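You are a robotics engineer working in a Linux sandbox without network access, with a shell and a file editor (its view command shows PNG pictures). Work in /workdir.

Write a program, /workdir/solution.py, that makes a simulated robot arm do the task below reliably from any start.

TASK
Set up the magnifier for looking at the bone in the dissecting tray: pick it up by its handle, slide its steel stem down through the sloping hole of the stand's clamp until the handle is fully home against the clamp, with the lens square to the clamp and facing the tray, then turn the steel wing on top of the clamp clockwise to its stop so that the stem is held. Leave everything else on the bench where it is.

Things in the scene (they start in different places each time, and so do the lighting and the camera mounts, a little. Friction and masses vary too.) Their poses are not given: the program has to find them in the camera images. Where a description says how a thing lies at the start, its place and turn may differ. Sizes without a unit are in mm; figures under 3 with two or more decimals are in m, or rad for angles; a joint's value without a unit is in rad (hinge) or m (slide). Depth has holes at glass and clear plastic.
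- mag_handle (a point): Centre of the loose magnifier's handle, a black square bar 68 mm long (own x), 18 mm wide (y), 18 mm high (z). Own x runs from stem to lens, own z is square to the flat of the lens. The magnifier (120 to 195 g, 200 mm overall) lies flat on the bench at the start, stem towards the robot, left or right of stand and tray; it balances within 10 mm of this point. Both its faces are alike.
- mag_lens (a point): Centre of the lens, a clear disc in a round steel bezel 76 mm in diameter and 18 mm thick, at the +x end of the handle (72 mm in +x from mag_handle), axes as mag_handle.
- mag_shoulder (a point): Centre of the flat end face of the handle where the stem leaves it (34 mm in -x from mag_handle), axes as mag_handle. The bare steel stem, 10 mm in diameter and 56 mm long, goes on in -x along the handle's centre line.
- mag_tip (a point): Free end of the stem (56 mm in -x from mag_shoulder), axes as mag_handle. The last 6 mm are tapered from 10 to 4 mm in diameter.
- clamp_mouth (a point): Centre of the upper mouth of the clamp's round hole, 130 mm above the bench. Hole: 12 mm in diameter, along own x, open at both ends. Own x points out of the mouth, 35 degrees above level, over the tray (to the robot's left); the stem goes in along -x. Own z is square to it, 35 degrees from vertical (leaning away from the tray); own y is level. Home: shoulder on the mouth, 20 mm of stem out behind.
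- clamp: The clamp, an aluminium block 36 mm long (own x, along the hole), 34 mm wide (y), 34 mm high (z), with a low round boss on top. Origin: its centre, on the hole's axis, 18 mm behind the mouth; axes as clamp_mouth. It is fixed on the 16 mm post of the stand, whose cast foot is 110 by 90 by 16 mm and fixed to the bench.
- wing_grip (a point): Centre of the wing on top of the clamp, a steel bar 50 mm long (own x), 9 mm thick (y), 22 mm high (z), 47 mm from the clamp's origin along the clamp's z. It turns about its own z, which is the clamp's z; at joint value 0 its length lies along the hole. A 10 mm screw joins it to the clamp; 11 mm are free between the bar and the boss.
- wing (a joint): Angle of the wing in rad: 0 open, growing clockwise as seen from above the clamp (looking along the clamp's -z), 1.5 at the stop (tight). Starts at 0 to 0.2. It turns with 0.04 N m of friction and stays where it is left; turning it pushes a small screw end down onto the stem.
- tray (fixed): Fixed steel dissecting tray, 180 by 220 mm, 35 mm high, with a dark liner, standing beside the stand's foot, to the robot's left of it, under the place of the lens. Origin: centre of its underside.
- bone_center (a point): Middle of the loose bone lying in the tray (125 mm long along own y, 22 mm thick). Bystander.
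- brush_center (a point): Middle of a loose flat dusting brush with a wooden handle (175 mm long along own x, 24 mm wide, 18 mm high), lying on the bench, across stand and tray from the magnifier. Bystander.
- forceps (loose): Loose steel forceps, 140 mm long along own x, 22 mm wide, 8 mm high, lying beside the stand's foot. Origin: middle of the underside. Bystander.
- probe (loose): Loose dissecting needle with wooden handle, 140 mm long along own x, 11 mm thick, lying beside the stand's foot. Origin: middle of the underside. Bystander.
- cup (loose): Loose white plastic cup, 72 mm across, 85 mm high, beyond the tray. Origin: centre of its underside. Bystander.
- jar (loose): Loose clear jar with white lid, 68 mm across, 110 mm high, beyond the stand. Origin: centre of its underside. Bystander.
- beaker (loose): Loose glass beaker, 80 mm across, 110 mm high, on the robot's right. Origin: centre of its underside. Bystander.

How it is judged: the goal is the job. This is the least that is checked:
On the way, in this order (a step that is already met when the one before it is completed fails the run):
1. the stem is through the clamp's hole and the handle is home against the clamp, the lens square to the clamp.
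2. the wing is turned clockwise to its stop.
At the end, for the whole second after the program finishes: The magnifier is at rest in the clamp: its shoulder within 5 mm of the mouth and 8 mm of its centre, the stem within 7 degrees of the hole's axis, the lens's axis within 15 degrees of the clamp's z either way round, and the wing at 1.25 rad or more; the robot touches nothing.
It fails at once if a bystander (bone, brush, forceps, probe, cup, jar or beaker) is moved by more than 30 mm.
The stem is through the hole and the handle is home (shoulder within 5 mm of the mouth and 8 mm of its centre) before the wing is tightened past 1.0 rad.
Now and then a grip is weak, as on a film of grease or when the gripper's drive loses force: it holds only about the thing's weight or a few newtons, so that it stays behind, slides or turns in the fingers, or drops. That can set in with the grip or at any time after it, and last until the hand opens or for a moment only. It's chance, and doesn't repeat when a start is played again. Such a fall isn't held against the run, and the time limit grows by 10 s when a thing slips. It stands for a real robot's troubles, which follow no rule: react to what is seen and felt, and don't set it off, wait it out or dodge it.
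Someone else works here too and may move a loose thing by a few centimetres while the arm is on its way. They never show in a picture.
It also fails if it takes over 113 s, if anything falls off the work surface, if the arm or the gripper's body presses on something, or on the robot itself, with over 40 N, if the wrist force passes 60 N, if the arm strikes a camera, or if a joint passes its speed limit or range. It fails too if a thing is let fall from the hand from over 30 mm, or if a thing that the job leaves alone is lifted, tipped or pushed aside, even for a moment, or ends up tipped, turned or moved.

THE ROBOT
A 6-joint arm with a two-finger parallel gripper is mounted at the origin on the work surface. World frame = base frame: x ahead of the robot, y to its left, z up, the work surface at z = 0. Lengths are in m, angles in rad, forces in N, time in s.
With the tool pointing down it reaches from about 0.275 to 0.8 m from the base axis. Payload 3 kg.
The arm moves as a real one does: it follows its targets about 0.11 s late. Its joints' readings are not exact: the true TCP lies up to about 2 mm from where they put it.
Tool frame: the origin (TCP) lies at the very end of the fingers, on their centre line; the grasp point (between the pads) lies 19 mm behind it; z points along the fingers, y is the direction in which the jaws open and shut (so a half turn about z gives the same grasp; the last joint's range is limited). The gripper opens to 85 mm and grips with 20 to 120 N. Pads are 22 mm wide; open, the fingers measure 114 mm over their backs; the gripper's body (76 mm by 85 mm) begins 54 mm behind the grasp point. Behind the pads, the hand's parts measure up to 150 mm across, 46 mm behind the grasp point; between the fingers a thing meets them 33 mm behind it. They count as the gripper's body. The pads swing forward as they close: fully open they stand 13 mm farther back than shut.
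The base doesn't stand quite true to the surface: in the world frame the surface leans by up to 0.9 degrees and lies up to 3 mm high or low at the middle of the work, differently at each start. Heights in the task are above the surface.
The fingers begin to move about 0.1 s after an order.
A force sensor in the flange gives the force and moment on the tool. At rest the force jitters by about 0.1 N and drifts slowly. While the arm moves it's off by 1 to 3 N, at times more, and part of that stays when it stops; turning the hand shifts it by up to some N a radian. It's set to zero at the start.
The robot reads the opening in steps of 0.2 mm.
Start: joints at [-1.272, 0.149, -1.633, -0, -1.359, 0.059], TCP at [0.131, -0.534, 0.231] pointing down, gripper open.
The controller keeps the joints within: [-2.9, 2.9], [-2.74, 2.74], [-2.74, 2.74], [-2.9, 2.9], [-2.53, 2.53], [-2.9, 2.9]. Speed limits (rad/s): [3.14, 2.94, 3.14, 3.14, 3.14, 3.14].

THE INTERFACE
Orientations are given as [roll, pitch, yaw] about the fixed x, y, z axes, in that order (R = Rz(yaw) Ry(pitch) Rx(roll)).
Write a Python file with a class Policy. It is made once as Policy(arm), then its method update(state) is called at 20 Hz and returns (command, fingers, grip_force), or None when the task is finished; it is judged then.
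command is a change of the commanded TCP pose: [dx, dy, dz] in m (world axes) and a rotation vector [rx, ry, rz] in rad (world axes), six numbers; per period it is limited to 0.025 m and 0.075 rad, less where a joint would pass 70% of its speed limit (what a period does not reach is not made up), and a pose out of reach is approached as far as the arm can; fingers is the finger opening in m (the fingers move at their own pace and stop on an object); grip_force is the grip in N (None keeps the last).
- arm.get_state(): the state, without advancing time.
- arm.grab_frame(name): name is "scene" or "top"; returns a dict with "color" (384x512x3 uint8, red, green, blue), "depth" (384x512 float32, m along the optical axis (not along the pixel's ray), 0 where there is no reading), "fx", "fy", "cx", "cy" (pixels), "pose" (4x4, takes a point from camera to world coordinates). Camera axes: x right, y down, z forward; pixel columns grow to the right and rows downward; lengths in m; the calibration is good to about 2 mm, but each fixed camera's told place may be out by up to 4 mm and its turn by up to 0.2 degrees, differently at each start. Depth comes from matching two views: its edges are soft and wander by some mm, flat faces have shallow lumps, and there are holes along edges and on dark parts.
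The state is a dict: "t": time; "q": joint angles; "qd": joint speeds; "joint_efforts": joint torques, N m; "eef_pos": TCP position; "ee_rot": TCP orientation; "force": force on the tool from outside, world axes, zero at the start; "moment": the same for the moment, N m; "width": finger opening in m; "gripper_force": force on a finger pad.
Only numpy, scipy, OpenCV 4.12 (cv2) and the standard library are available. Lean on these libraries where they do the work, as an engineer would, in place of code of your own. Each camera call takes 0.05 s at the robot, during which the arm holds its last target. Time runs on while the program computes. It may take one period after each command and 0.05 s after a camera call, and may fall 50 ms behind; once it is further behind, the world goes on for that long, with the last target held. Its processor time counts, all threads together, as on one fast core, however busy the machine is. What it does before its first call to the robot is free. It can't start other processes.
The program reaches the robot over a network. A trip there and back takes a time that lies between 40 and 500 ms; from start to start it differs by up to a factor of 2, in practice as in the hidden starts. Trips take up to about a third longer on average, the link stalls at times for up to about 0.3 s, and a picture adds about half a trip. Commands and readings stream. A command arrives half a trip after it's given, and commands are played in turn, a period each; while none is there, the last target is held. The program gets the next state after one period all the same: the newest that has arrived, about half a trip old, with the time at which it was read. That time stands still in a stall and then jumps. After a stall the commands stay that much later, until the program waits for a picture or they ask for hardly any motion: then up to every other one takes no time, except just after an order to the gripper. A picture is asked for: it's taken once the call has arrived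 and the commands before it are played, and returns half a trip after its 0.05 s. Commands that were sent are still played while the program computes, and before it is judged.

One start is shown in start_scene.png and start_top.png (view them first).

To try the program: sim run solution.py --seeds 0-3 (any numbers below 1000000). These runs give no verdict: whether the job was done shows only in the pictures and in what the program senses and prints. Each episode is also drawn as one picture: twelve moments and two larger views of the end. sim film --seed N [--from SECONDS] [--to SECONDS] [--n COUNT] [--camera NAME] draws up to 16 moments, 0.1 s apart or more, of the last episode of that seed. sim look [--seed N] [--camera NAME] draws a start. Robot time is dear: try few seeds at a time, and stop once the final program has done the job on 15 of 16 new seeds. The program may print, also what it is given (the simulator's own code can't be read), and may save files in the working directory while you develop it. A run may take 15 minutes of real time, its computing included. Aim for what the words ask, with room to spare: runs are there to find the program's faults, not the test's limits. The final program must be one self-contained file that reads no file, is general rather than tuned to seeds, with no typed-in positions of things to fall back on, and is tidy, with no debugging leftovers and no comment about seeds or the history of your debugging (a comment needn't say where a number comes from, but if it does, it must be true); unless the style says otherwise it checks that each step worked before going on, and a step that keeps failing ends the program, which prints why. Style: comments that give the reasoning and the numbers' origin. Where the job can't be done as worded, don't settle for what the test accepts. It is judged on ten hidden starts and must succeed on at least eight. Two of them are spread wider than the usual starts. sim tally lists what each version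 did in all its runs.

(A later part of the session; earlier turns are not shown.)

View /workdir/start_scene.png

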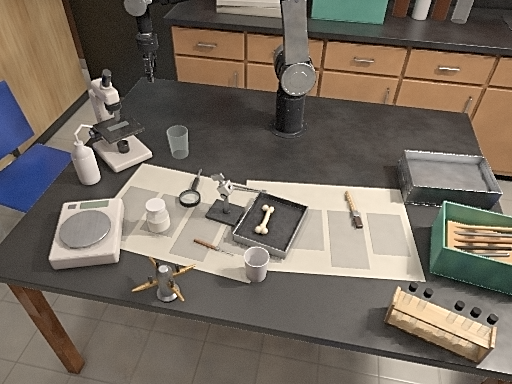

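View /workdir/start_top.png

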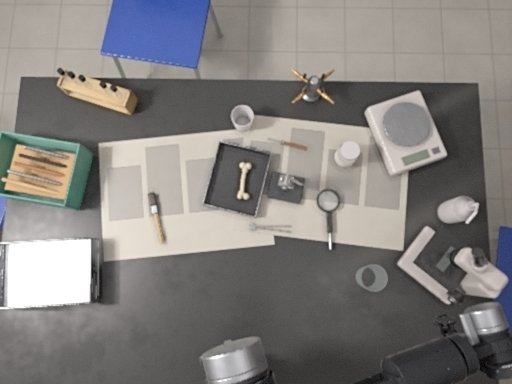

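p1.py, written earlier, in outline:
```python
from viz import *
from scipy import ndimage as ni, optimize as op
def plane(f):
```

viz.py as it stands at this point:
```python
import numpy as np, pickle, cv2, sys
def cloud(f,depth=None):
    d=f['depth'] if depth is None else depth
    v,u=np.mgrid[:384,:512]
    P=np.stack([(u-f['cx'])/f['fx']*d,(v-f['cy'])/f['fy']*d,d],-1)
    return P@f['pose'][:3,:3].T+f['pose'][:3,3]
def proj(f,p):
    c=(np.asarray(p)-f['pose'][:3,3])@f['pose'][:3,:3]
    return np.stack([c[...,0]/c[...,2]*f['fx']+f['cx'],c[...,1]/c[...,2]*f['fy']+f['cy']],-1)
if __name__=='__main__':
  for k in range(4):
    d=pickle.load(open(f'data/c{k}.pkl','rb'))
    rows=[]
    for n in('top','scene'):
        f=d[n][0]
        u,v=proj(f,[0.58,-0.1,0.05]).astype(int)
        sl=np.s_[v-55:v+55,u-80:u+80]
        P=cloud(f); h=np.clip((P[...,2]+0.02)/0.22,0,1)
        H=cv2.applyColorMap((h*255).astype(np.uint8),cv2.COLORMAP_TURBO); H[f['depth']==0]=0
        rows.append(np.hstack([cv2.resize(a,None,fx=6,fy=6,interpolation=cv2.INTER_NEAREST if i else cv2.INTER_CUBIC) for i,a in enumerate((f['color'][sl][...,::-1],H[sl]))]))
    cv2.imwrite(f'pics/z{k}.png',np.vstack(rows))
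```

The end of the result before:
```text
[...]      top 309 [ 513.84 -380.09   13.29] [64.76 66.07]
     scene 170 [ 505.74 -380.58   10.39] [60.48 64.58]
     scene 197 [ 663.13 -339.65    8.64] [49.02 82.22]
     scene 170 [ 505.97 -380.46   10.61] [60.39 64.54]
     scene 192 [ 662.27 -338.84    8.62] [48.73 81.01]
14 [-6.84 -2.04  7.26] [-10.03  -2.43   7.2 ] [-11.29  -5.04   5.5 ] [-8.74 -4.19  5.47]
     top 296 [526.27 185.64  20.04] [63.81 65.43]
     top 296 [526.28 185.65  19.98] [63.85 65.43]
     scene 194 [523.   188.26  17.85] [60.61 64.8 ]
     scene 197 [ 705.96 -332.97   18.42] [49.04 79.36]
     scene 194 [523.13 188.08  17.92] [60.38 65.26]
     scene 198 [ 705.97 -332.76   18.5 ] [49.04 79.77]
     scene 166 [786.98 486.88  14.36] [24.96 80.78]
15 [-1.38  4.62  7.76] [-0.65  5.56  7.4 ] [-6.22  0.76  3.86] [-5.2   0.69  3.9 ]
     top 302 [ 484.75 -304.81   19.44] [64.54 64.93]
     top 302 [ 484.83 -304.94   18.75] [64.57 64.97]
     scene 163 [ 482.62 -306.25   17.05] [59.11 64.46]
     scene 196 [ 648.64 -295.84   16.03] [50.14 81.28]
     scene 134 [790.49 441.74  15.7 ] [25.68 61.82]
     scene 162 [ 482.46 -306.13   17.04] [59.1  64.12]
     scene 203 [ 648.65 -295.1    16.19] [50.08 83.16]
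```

```bash
cd /workdir; cat > p2.py <<'E'
from p1 import *
from scipy.spatial.transform import Rotation as Rot
import itertools,time
def benchR(c,yaw):
    n=np.array([-c[0],-c[1],1]);n/=np.linalg.norm(n)
    x=np.array([np.cos(yaw),np.sin(yaw),0]);x-=n*(x@n);x/=np.linalg.norm(x)
    return np.c_[x,np.cross(n,x),n]
CORN=np.array(list(itertools.product((-.5,.5),(-.5,.5),(0,1))))
def footscore(f,G,c,x,y,yaw,w=0.8,size=(.11,.09,.016)):
    o=np.array([x,y,c[0]*(x-.55)+c[1]*y+c[2]])
    uv=proj(f,o+(CORN*size)@benchR(c,yaw).T)
    h=uv[cv2.convexHull(uv.astype(np.float32),returnPoints=False)[:,0]]
    e=np.roll(h,-1,0)-h; L=np.linalg.norm(e,axis=1); n=np.c_[e[:,1],-e[:,0]]/L[:,None]
    t=np.linspace(.08,.92,24)
    p=h[:,None]+e[:,None]*t[None,:,None]
    s=lambda q:ni.map_coordinates(G,[q[...,1],q[...,0]],order=3,prefilter=False)
    g=s(p+w*n[:,None])-s(p-w*n[:,None])
    return (np.tanh(g/50).mean(1)*L).sum()/L.sum()
def box(img,f,o,R,size,sc,off,col,z0=0):
    C=CORN-[0,0,z0]
    uv=(proj(f,o+(C*size)@R.T)-off+.5)*sc-.5
    for i,j in itertools.combinations(range(8),2):
        if (CORN[i]!=CORN[j]).sum()==1: cv2.line(img,tuple((uv[i]*16).astype(int)),tuple((uv[j]*16).astype(int)),col,1,cv2.LINE_AA,4)
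if __name__=='__main__':
  tiles=[];out={}
  for k in range(16):
    d=pickle.load(open(f'data/c{k}.pkl','rb'))
    f=d['top'][0]; c=(plane(f)+plane(d['scene'][0]))/2; c[2]=0
    P=cloud(f); m=(P[...,2]>0.11)&(f['depth']>0)
    N,L,S,C=cv2.connectedComponentsWithStats(cv2.morphologyEx(m.astype(np.uint8),cv2.MORPH_CLOSE,np.ones((3,3),np.uint8)))
    for i in range(1,N):
        p=P[(L==i)&m]; q=np.median(p,0)
        if .3<q[0]<.8 and abs(q[1])<.35 and np.percentile(p[:,2],90)>.145 and len(p)>50: c0=q; print('  cand',len(p),q*1e3,np.percentile(p[:,2],95))
    res=[]
    for n in('top','scene'):
        f=d[n][0]; G=cv2.GaussianBlur(f['color'].mean(2),(0,0),.6); G=ni.spline_filter(G)
        if n=='top':
            g=[(c0[0]+a,c0[1]+b,y) for a in np.arange(-.012,.013,.004) for b in np.arange(-.012,.021,.004) for y in np.radians(np.arange(40,130,6))]
        else: g=[res[0]+[a,b,0] for a in np.arange(-.015,.016,.003) for b in np.arange(-.015,.016,.003)]
        x=np.array(max(g,key=lambda x:footscore(f,G,c,*x,w=1.5)))
        r=op.minimize(lambda x:-footscore(f,G,c,*x),x,method='Nelder-Mead',options=dict(initial_simplex=x+np.vstack([np.zeros(3),np.diag([.002,.002,.03])]),xatol=5e-5,fatol=1e-4))
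        res.append(r.x)
        r2=op.minimize(lambda x:-footscore(f,G,c,*x[:3],size=(x[3],x[4],.016)),[*r.x,.11,.09],method='Nelder-Mead')
        print(k,n,r.x[:2]*1e3,np.degrees(r.x[2]).round(2),round(r.fun,2),r2.x[3:]*1e3)
        x,y,yaw=r.x;o=np.array([x,y,c[0]*(x-.55)+c[1]*y+c[2]]);R=benchR(c,yaw)
        out[k,n]=(o,R)
        u,v=proj(f,o+[0,0,.075]).astype(int); off=np.array([u-28,v-35])
        img=cv2.resize(f['color'][v-35:v+35,u-28:u+28,::-1],None,fx=8,fy=8,interpolation=cv2.INTER_CUBIC)
        box(img,f,o,R,(.11,.09,.016),8,off,(0,255,0))
        Rc=R@Rot.from_euler('y',-35,degrees=True).as_matrix(); oc=o+R@[0,0,.1197]
        box(img,f,oc,Rc,(.036,.034,.034),8,off,(0,0,255),.5)
        box(img,f,oc+Rc[:,2]*.047,Rc,(.05,.009,.022),8,off,(255,0,0),.5)
        cv2.circle(img,tuple(((proj(f,oc+Rc[:,0]*.018)-off+.5)*8).astype(int)),3,(0,255,255),-1)
        tiles.append(img)
  pickle.dump(out,open('foot.pkl','wb'))
  for j in range(4):
    t=tiles[8*j:8*j+8]
    cv2.imwrite(f'pics/f{j}.png',np.vstack([np.hstack(t[0::2]),np.hstack(t[1::2])]))
E
python3 p2.py
```

View /workdir/pics/f0.png

```text
  cand 129 [537.3  -26.87 133.85] 0.15706331237658946
0 top [537.91 -32.69] 89.55 -0.66 [110.34  89.86]
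0 scene [545.83 -35.73] 90.93 -0.79 [109.27  83.92]
1 top [531.76 -31.11] 54.7 -0.25 [ 96.44 102.36]
1 scene [549.22 -18.21] 51.18 -0.17 [107.38  89.85]
  cand 143 [527.77 -67.17 142.22] 0.1596687897828158
2 top [531.13 -69.89] 67.87 -0.59 [112.65  90.38]
2 scene [525.93 -68.82] 69.33 -0.8 [107.36  85.37]
  cand 187 [ 590.37 -234.96  138.96] 0.15564871141340927
3 top [ 593.68 -248.51] 82.01 -0.45 [110.88  88.8 ]
3 scene [ 600.18 -235.56] 81.78 -0.75 [106.41  84.05]
  cand 124 [437.2  -96.46 133.62] 0.16194831356627956
4 top [442.12 -92.71] 72.93 -0.52 [114.09  91.92]
4 scene [439.06 -90.42] 73.73 -0.6 [105.13  81.17]
  cand 127 [533.68 -40.62 129.38] 0.15381057413355873
5 top [541.37 -41.26] 71.65 -0.64 [114.02  91.17]
5 scene [545.41 -46.45] 72.98 -0.82 [107.11  83.78]
  cand 99 [ 458.81 -233.98  130.36] 0.15158619464638723
6 top [ 463.13 -239.01] 69.3 -0.74 [108.93  88.16]
6 scene [ 474.26 -238.3 ] 67.59 -0.62 [120.13  86.25]
  cand 142 [520.35  -1.9  131.61] 0.15578916463358264
7 top [521.5   -6.05] 75.07 -0.52 [100.9  87.8]
7 scene [524.09   0.85] 74.43 -0.86 [111.06  83.37]
8 top [540.61  22.98] 85.99 -0.39 [113.7   85.01]
8 scene [548.68  17.22] 86.7 -0.22 [110.88 110.12]
  cand 127 [ 468.62 -205.14  131.83] 0.15006411386988588
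9 top [ 469.73 -204.42] 71.63 -0.69 [110.38  90.37]
9 scene [ 472.86 -203.15] 73.27 -0.77 [104.08  84.4 ]
  cand 187 [472.81 -68.04 141.75] 0.1676430823227433
10 top [475.07 -69.66] 77.86 -0.66 [109.96  89.16]
10 scene [470.96 -72.02] 76.8 -0.78 [106.73  85.05]
  cand 130 [599.3  -85.53 130.99] 0.14978084903310704
11 top [600.85 -84.17] 89.32 -0.58 [110.2   97.21]
11 scene [603.28 -82.92] 88.58 -0.76 [108.3   85.23]
  cand 129 [429.91 -38.97 135.67] 0.1613130616686951
12 top [430.89 -39.85] 69.16 -0.58 [110.17  92.37]
12 scene [437.35 -34.98] 68.24 -0.55 [104.1   81.24]
  cand 136 [ 587.26 -192.5   133.61] 0.1545392651845463
13 top [ 586.17 -189.18] 85.96 -0.52 [115.35  89.54]
13 scene [ 582.84 -187.85] 85.92 -0.79 [111.39  83.46]
  cand 168 [ 531.09 -160.78  137.25] 0.16061134874486055
14 top [ 533.88 -159.69] 70.75 -0.7 [110.19  90.2 ]
14 scene [ 523.87 -162.6 ] 70.99 -0.8 [107.49  85.72]
  cand 152 [615.89 -82.67 141.29] 0.16298535332050446
15 top [626.82 -73.57] 73.29 -0.48 [108.95  90.14]
15 scene [615.56 -91.58] 73.82 -0.81 [107.17  84.46]
```

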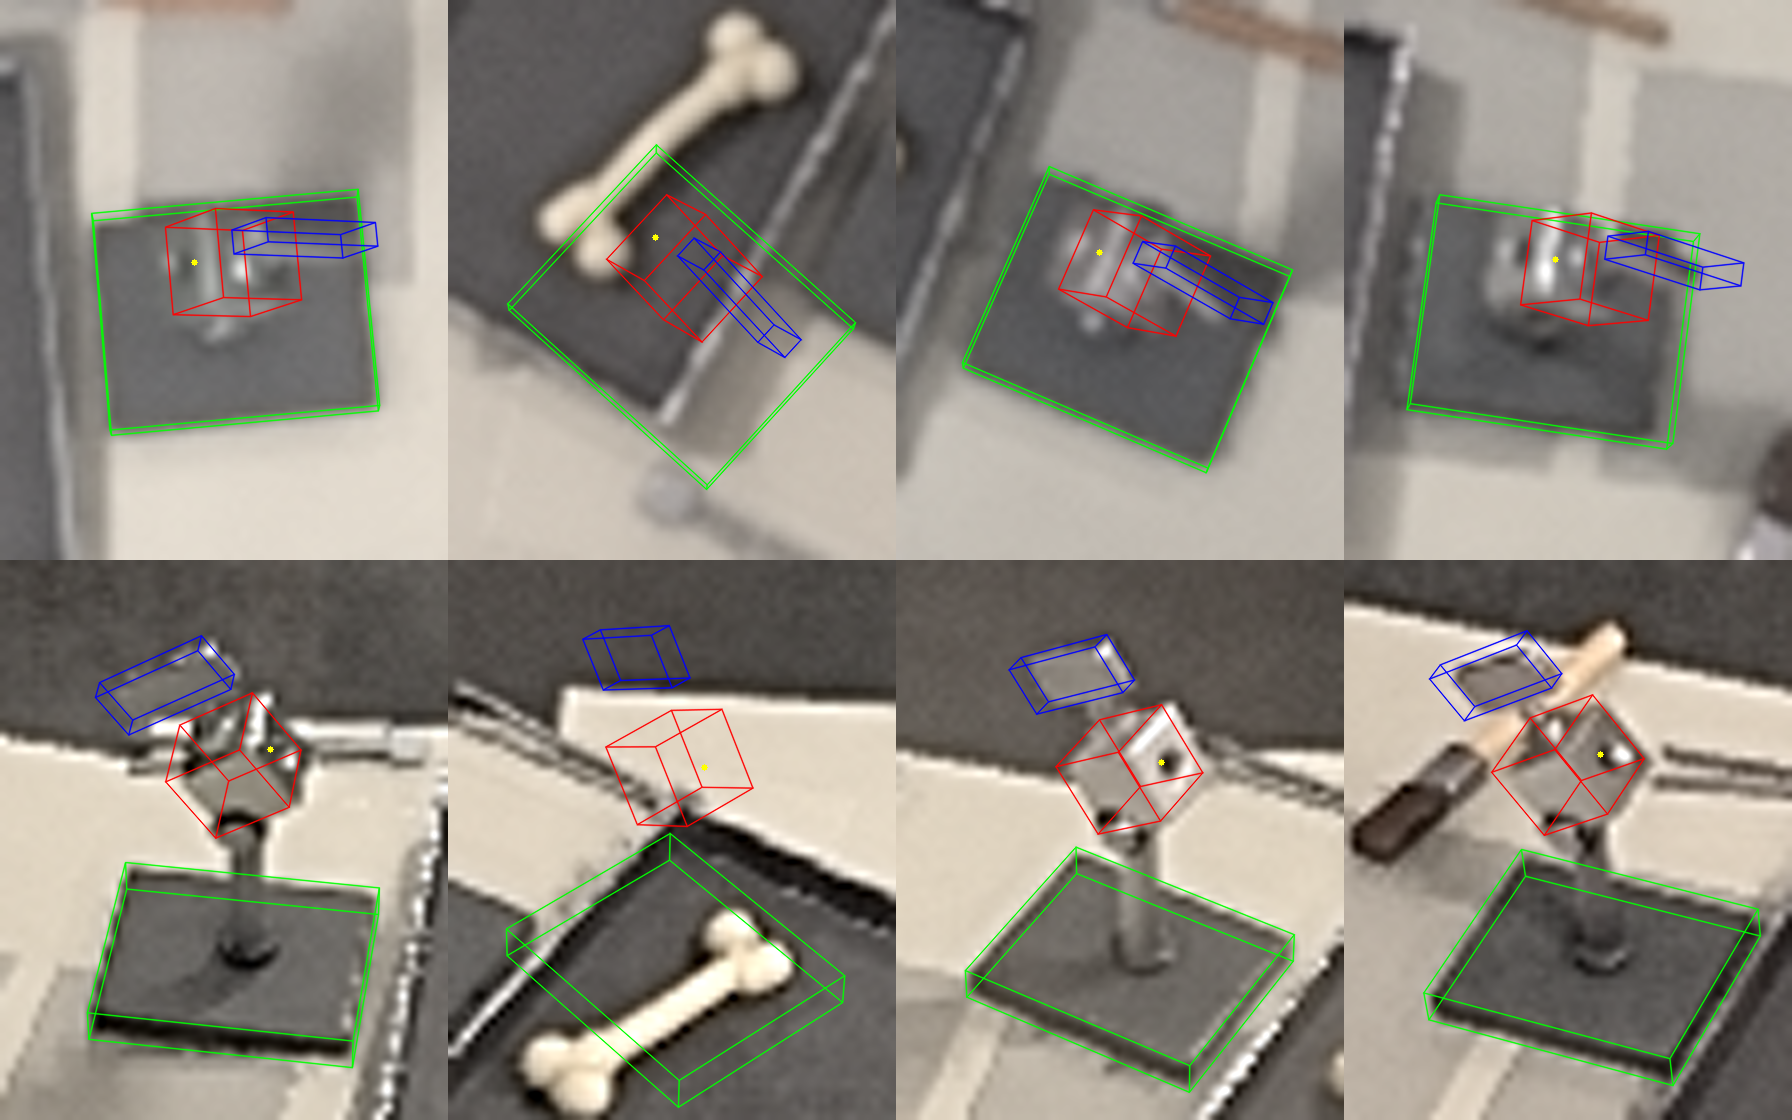

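```bash
cd /workdir; sed -i 's/np.percentile(p\[:,2\],90)>.145/np.percentile(p[:,2],95)>.135/' p2.py; python3 p2.py | grep -A2 -B1 -E '^(1|8) top'; cat > p3.py <<'E'
from p2 import *
out=pickle.load(open('foot.pkl','rb'))
def rect(f,o,a,b,ext=.075,n=450):
    s=np.linspace(-ext,ext,n); p=o+s[None,:,None]*a-s[:,None,None]*b
    uv=proj(f,p).astype(np.float32); return cv2.remap(f['color'],uv[...,0],uv[...,1],cv2.INTER_CUBIC)[...,::-1].astype(float)
A={}
for k in range(16):
    d=pickle.load(open(f'data/c{k}.pkl','rb'))
    for n in('top','scene'):
        o,R=out[k,n];f=d[n][0]
        Rc=R@Rot.from_euler('y',-35,degrees=True).as_matrix(); oc=o+R@[0,0,.1197]
        A.setdefault((n,0),[]).append(rect(f,o+R[:,2]*.016,R[:,0],R[:,1]))
        A.setdefault((n,1),[]).append(rect(f,o+R[:,2]*.06,R[:,0],R[:,2]) if n=='scene' else rect(f,oc+Rc[:,2]*.017,Rc[:,0],Rc[:,1]))
        A.setdefault((n,2),[]).append(rect(f,oc-R[:,1]*.017,R[:,0],R[:,2]) if n=='scene' else rect(f,oc+Rc[:,2]*.058,Rc[:,0],Rc[:,1]))
        A.setdefault((n,3),[]).append(rect(f,oc+Rc[:,0]*.018,Rc[:,1],Rc[:,2]))
rows=[]
for n in('top','scene'):
    r=[]
    for i in range(4):
        I=np.clip((np.median(A[n,i],0)-40)*1.4,0,255).astype(np.uint8).copy()
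        for g in range(15,450,30):
            for h in range(15,450,30): cv2.circle(I,(g,h),1,(0,0,255) if 225 in(g,h) else (0,200,0),-1)
        r.append(I)
    rows.append(np.hstack(r))
cv2.imwrite('pics/r.png',np.vstack(rows))
E
python3 p3.py
```

View /workdir/pics/r.png

```text
  cand 131 [ 560.53 -148.31  128.69] 0.14931590226942237
1 top [ 565.38 -151.53] 70.03 -0.46 [104.94  88.89]
1 scene [ 561.47 -144.13] 70.4 -0.84 [108.58  84.16]
  cand 143 [527.77 -67.17 142.22] 0.1596687897828158
--
  cand 128 [ 464.68 -106.48  128.95] 0.14878581644179
8 top [ 467.   -110.84] 86.74 -0.73 [109.54  87.78]
8 scene [ 475.13 -109.83] 85.95 -0.65 [106.13  80.9 ]
  cand 127 [ 468.62 -205.14  131.83] 0.15006411386988588
```

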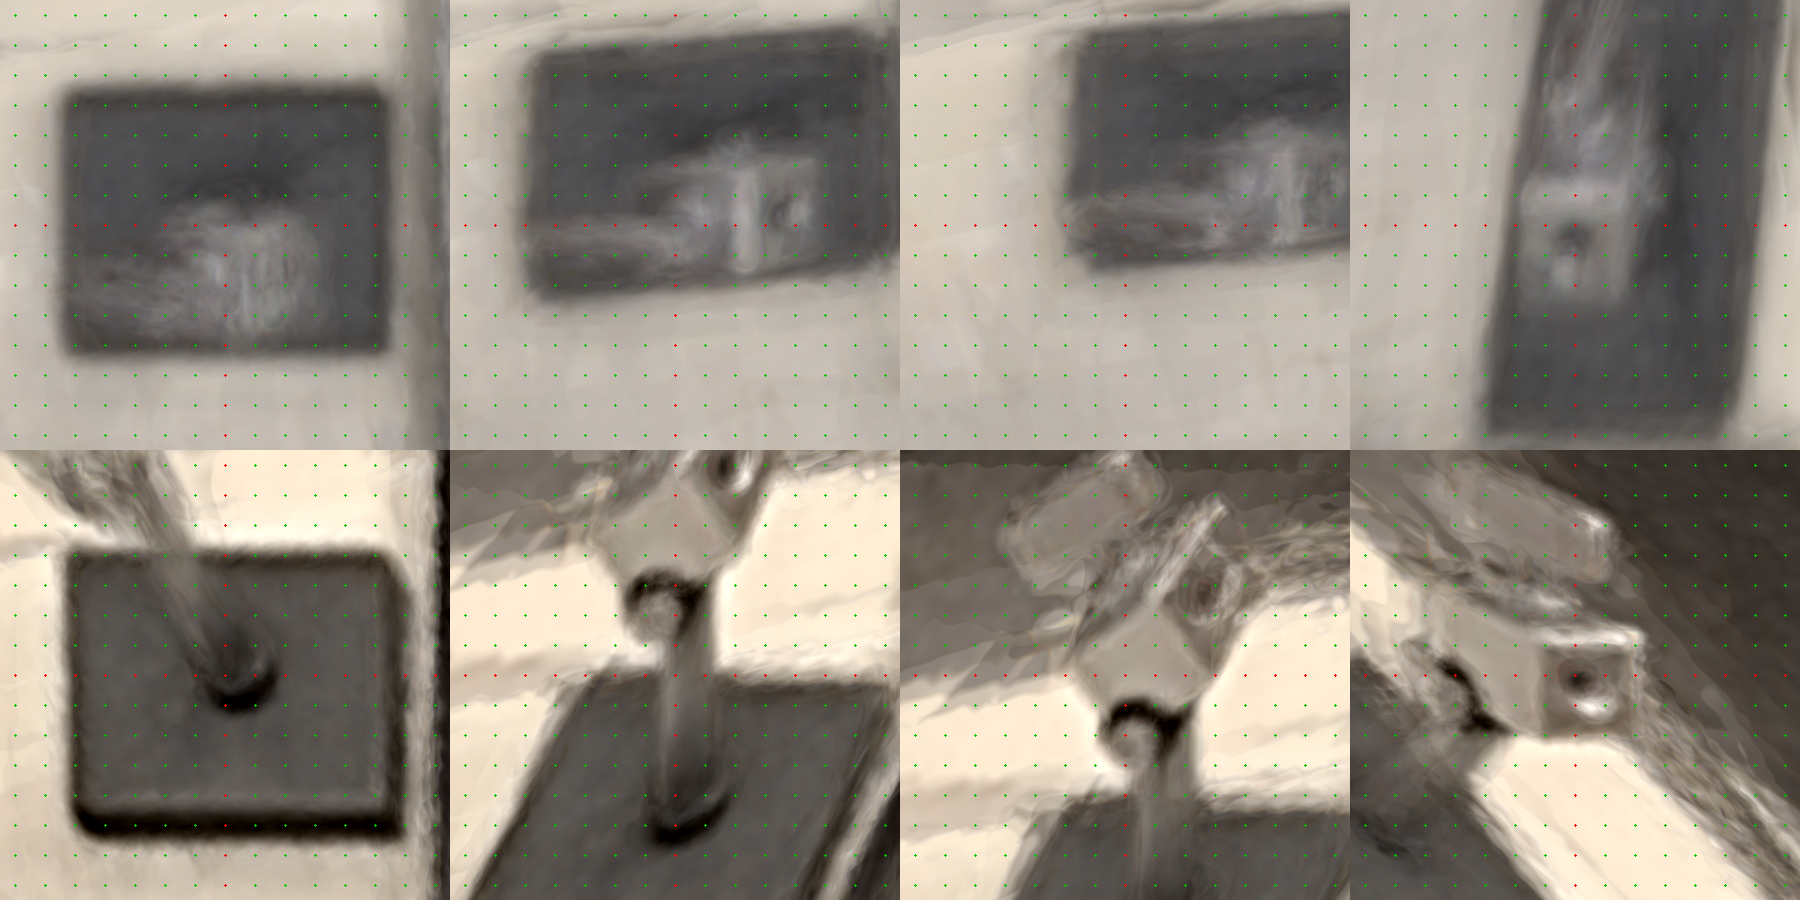

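```bash
cd /workdir; cat > p4.py <<'E'
from viz import *
H=np.zeros((150,200))
for k in range(16):
    d=pickle.load(open(f'data/c{k}.pkl','rb'))
    for n in('top','scene'):
        f=d[n][0];P=cloud(f)[f['depth']>0]
        P=P[(P[:,2]<.42)]
        i=((1.2-P[:,0])*100).astype(int);j=((1-P[:,1])*100).astype(int);m=(i>=0)&(i<150)&(j>=0)&(j<200)
        np.maximum.at(H,(i[m],j[m]),P[m,2])
I=cv2.resize(cv2.applyColorMap((np.clip(H/.4,0,1)*255).astype(np.uint8),cv2.COLORMAP_TURBO),None,fx=7,fy=7,interpolation=cv2.INTER_NEAREST)
for x in np.arange(-.2,1.2,.2):
  for y in np.arange(-.8,1,.2):
    p=(int((1-y)*700),int((1.2-x)*700));cv2.circle(I,p,3,(255,255,255),-1);cv2.putText(I,f'{x:.1f},{y:.1f}',p,0,.4,(255,255,255))
cv2.circle(I,(int(1.534*700),int(1.069*700)),8,(255,0,255),2)
cv2.imwrite('pics/h.png',I)
print((H[75:105,150:175]*100).astype(int)[::2])
E
python3 p4.py
```

View /workdir/pics/h.png

```text
[[ 1  1  1  1  1  1  2 14  3 12 11 10  8  5  4  9 10 10  8 10 10  1  1  1
   1]
 [ 1  1  1  1  1  3 14 15 15 15 15 14 12 10  8  6  7  7  7  3  1  9 10  1
   1]
 [ 1  1  1  2 15 14 15 15 15 15 15 15 15 15 14 12 10  8  8  8  8  6  6  7
   4]
 [ 1  2 14 14 14 15 15 15 26 29 28 28 17 18 18 16 14 16 17 14 12  9  8  7
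   6]
 [ 3 13 15 15 15 15 24 36 37 37 35 34 31 31 25 27 21 14 19 19 10 12  3  4
   7]
 [14 16 15 15 15 15 29 37 37 36 35 34 32 31 30 29 27 21 14 17 18 11 12 10
   8]
 [ 4 14 15 15 15 15 27 29 34 34 35 34 33 32 31 30 29 27 26 25 22 19 16 16
  14]
 [ 2  3 12 14 15 15 15 15 20 28 30 31 30 31 30 30 30 30 28 27 25 24 21 17
  16]
 [ 1  2  2 11 12 13 15 15 15 15 23 27 29 29 31 30 30 29 29 27 26 24 18 20
   3]
 [ 1  1  1  2  9  9  9 11 15 15 15 15 19 26 28 29 29 28 28 28 26 25 21 22
   0]
 [ 1  1  1 41 41 41 41  2 41 39 40 39 37 35 31 28 27 26 25 23 21 20 24 23
  18]
 [ 1 41 41 39 38 37 33 31 28 28 11 40 37 36 33 33 29 29 12 25 10  8 19  5
  14]
 [34 40 39 36 36 32  1 26 24  5  7 17 40 10  6 36  5 24 29  5 26 24 23  0
  23]
 [39 37 40 40 33 33 32 26 25 22 18 14 10  9 39 37 35 16 28  1 25  0  0  0
   0]
 [40 41 41 41 41 40 30 29 26 26 21 22 18 14 39  9  8 33 14 26 22 26 25 24
  21]]
```

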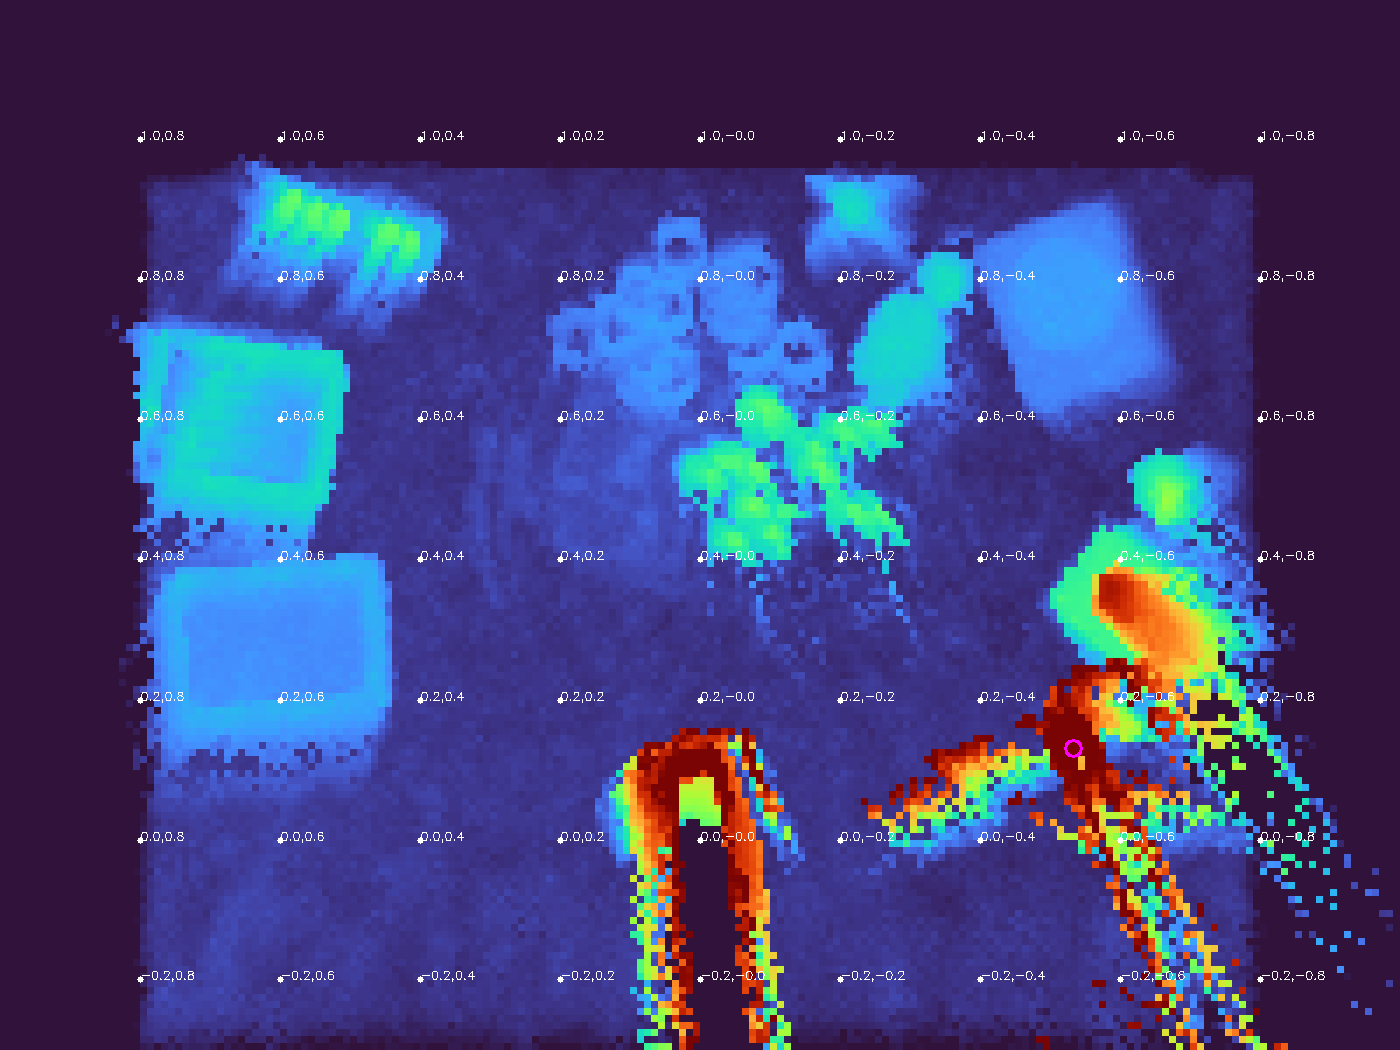

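```bash
cd /workdir; mkdir -p logs; cat > exp1.py <<'E'
import sys; sys.path.insert(0,'/workdir')
from p2 import *
from scipy.spatial.transform import Slerp
def tri(rs):
    A=sum(np.eye(3)-np.outer(d,d)/(d@d) for o,d in rs); b=sum((np.eye(3)-np.outer(d,d)/(d@d))@o for o,d in rs)
    return np.linalg.solve(A,b)
def lens(f,c):
    m=cv2.morphologyEx((f['depth']==0).astype(np.uint8),cv2.MORPH_OPEN,np.ones((5,5),np.uint8))
    N,L,S,C=cv2.connectedComponentsWithStats(m);best=(9,None)
    for i in range(1,N):
        if not 120<S[i,4]<600: continue
        v,u=np.nonzero(L==i)
        r=f['pose'][:3,:3]@np.array([(u-f['cx'])/f['fx'],(v-f['cy'])/f['fy'],np.ones(len(u))]); o=f['pose'][:3,3]
        nn=np.array([-c[0],-c[1],1]); h=c[2]-.55*c[0]+0.016
        p=o+(r*((h-nn@o)/(nn@r))).T
        e=abs(4*np.sqrt(np.linalg.eigvalsh(np.cov(p[:,:2].T)))-.064).sum()
        if e<best[0]:best=(e,p.mean(0))
    return best[1]
class Policy:
    def __init__(s,arm):
        s.arm=arm; s.st=arm.get_state(); s.p=s.st['eef_pos'].copy(); s.R=Rot.from_euler('xyz',s.st['ee_rot']); s.w=.085; s.f=60
        s.log=[];s.fr={};s.g=s.run();s.ph=''
    def update(s,st):
        s.st=st; s.log.append((s.ph,st,s.p.copy(),s.R.as_quat()))
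        try: p,R=next(s.g)
        except StopIteration:
            pickle.dump((s.log,s.fr,s.info),open(f'/workdir/logs/e{int(s.fr["0"]["top"]["pose"][0,3]*1e6)}.pkl','wb')); return None
        c=np.r_[p-s.p,(R*s.R.inv()).as_rotvec()]; s.p,s.R=p,R
        return c,s.w,s.f
    def wait(s,t):
        for _ in range(int(t*20)): yield s.p,s.R
    def move(s,*w,v=.25,om=.9):
        P=np.array([s.p]+[a for a,b in w]);R=Rot.concatenate([s.R]+[b for a,b in w])
        T=np.r_[0,np.cumsum(np.maximum(np.maximum(np.linalg.norm(np.diff(P,axis=0),axis=1)/v,(R[1:]*R[:-1].inv()).magnitude()/om),.05))]
        t=np.clip(np.arange(-10,T[-1]*20+11)*.05,0,T[-1]);k=np.hanning(12)[1:-1];k/=k.sum()
        X=np.array([np.convolve(np.interp(t,T,P[:,i]),k,'valid') for i in range(3)]).T
        for x,r in zip(X,Slerp(T,R)(np.clip(np.convolve(t,k,'valid'),0,T[-1]))): yield x,r
    def snap(s,n):
        s.fr[n]={c:s.arm.grab_frame(c) for c in('top','scene')}; s.fr[n]['st']=s.arm.get_state(); return s.fr[n]
    def run(s):
        F=s.snap('0');f=F['top']; c=(plane(f)+plane(F['scene']))/2; c[2]=0
        P=cloud(f); m=(P[...,2]>0.11)&(f['depth']>0)
        N,L,S,C=cv2.connectedComponentsWithStats(cv2.morphologyEx(m.astype(np.uint8),cv2.MORPH_CLOSE,np.ones((3,3),np.uint8)))
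        for i in range(1,N):
            p=P[(L==i)&m]; q=np.median(p,0)
            if .3<q[0]<.8 and abs(q[1])<.35 and np.percentile(p[:,2],95)>.135 and len(p)>50: c0=q
        res=[]
        for n in('top','scene'):
            f=F[n]; G=ni.spline_filter(cv2.GaussianBlur(f['color'].mean(2),(0,0),.6))
            if n=='top': g=[(c0[0]+a,c0[1]+b,y) for a in np.arange(-.008,.009,.004) for b in np.arange(-.008,.009,.004) for y in np.radians(np.arange(50,110,6))]
            else: g=[res[0]+[a,b,0] for a in np.arange(-.015,.016,.003) for b in np.arange(-.015,.016,.003)]
            x=np.array(max(g,key=lambda x:footscore(f,G,c,*x,w=1.5)))
            res.append(op.minimize(lambda x:-footscore(f,G,c,*x),x,method='Nelder-Mead',options=dict(initial_simplex=x+np.vstack([np.zeros(3),np.diag([.002,.002,.03])]),xatol=5e-5,fatol=1e-4)).x)
        x,y,yaw=np.mean(res,0); Rs=benchR(c,yaw); mouth=np.array([x,y,c[0]*(x-.55)+c[1]*y])+Rs@[.02,0,.13]
        Rc=Rs@Rot.from_euler('y',-35,degrees=True).as_matrix()
        l0=lens(F['top'],c);l=(l0+lens(F['scene'],c))/2
        G=F['top']['color'].mean(2)
        def sc(a):
            R=benchR(c,a);q=lambda y:ni.map_coordinates(G,proj(F['top'],l0+np.outer(np.linspace(-.1,-.045,15),R[:,0])+y*R[:,1]).T[::-1],order=1).mean()
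            return q(.016)+q(-.016)-q(.004)-q(-.004)
        a=max(np.radians(np.arange(-80,80,.5)),key=sc); Rm=benchR(c,a); h=l-Rm@[.072,0,.016]
        FL=Rot.from_euler('x',np.pi); Rg=Rot.from_matrix(Rm)*FL; up=Rm[:,2]
        print(res,l,np.degrees(a),s.arm.get_state()['t'])
        s.w=.045;s.ph='go'
        yield from s.move((np.array([.25,-.33,.27]),s.R),(np.r_[h[:2],.25],Rg),(h+up*.035,Rg),v=.3)
        yield from s.wait(.8); s.snap('hover'); s.ph='down'
        yield from s.move((h+up*.008,Rg),v=.03); yield from s.wait(1); s.ph='touch'
        f0=s.st['force'].copy()
        while (s.st['force']-f0)[2]<4 and s.p[2]>-.02: yield s.p-up*.00015,s.R
        zc=s.st['eef_pos'].copy(); print('touch',zc,h,s.p)
        yield from s.wait(1); s.ph='back'
        yield from s.move((zc+up*.0045,Rg),v=.03); s.w=0; s.ph='close'
        yield from s.wait(2); s.snap('grip'); print(s.st['width'],s.st['gripper_force']); s.ph='lift'
        yield from s.move((s.p+up*.025,Rg),v=.06);yield from s.wait(.8); s.snap('lift'); s.ph='carry'
        Ri=Rot.from_matrix(Rc)*FL; pre=mouth+Rc@[.09+.02,0,-.007]
        yield from s.move((np.r_[s.p[:2],.25],Rg),(np.r_[pre[:2],.25],Ri),(pre,Ri),v=.2,om=.7)
        yield from s.wait(1); s.snap('pre'); s.snap('pre2'); s.ph='app'
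        s.info=dict(mouth=mouth,Rc=Rc,h=h,Rm=Rm,c=c)
        yield from s.move((pre-Rc[:,0]*.012,Ri),v=.02);yield from s.wait(1);s.ph='ins'
        f0=s.st['force'].copy()
        while np.linalg.norm(s.st['force']-f0)<6 and (pre-s.p)@Rc[:,0]<.085: yield s.p-Rc[:,0]*.0002,s.R
        yield from s.wait(1);print('depth',(pre-s.p)@Rc[:,0]-.02,(s.st['force']-f0)@Rc); s.snap('end')
E
sim run exp1.py --seeds 0-1
```

```text
seed 0: ran (51.98 s, 0.21 s of it while the program computed)
  peaks (forces smoothed over 0.04 s; joint_speed as a share of its limit): {'wrist_N': 48.64, 'joint_speed': 0.23}
  printed:
    [array([ 0.53, -0.07,  1.18]), array([ 0.53, -0.07,  1.21])] [ 0.57 -0.26  0.01] -22.0 1.175
    touch [ 0.5  -0.23 -0.  ] [ 0.5  -0.23 -0.  ] [ 0.5  -0.23 -0.  ]
    0.018042 13.074684677485493
    depth 0.06500000000000218 [16.84 -1.25  3.19]
seed 1: ran (38.74 s, 0.19 s of it while the program computed)
  peaks (forces smoothed over 0.04 s; joint_speed as a share of its limit): {'wrist_N': 42.46, 'joint_speed': 0.4}
  printed:
    [array([ 0.54, -0.03,  1.56]), array([ 0.55, -0.04,  1.59])] [0.5  0.38 0.02] 9.5 0.925
    touch [ 0.43  0.37 -0.  ] [0.43 0.37 0.  ] [ 0.43  0.37 -0.  ]
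    0.016739999999999998 64.81980940327048
    depth 0.012199999999999812 [1.47 5.58 0.66]
seed 0 drawn, picture: /workdir/pics/film_18_0.png
seed 1 drawn, picture: /workdir/pics/film_18_1.png
2 run
```

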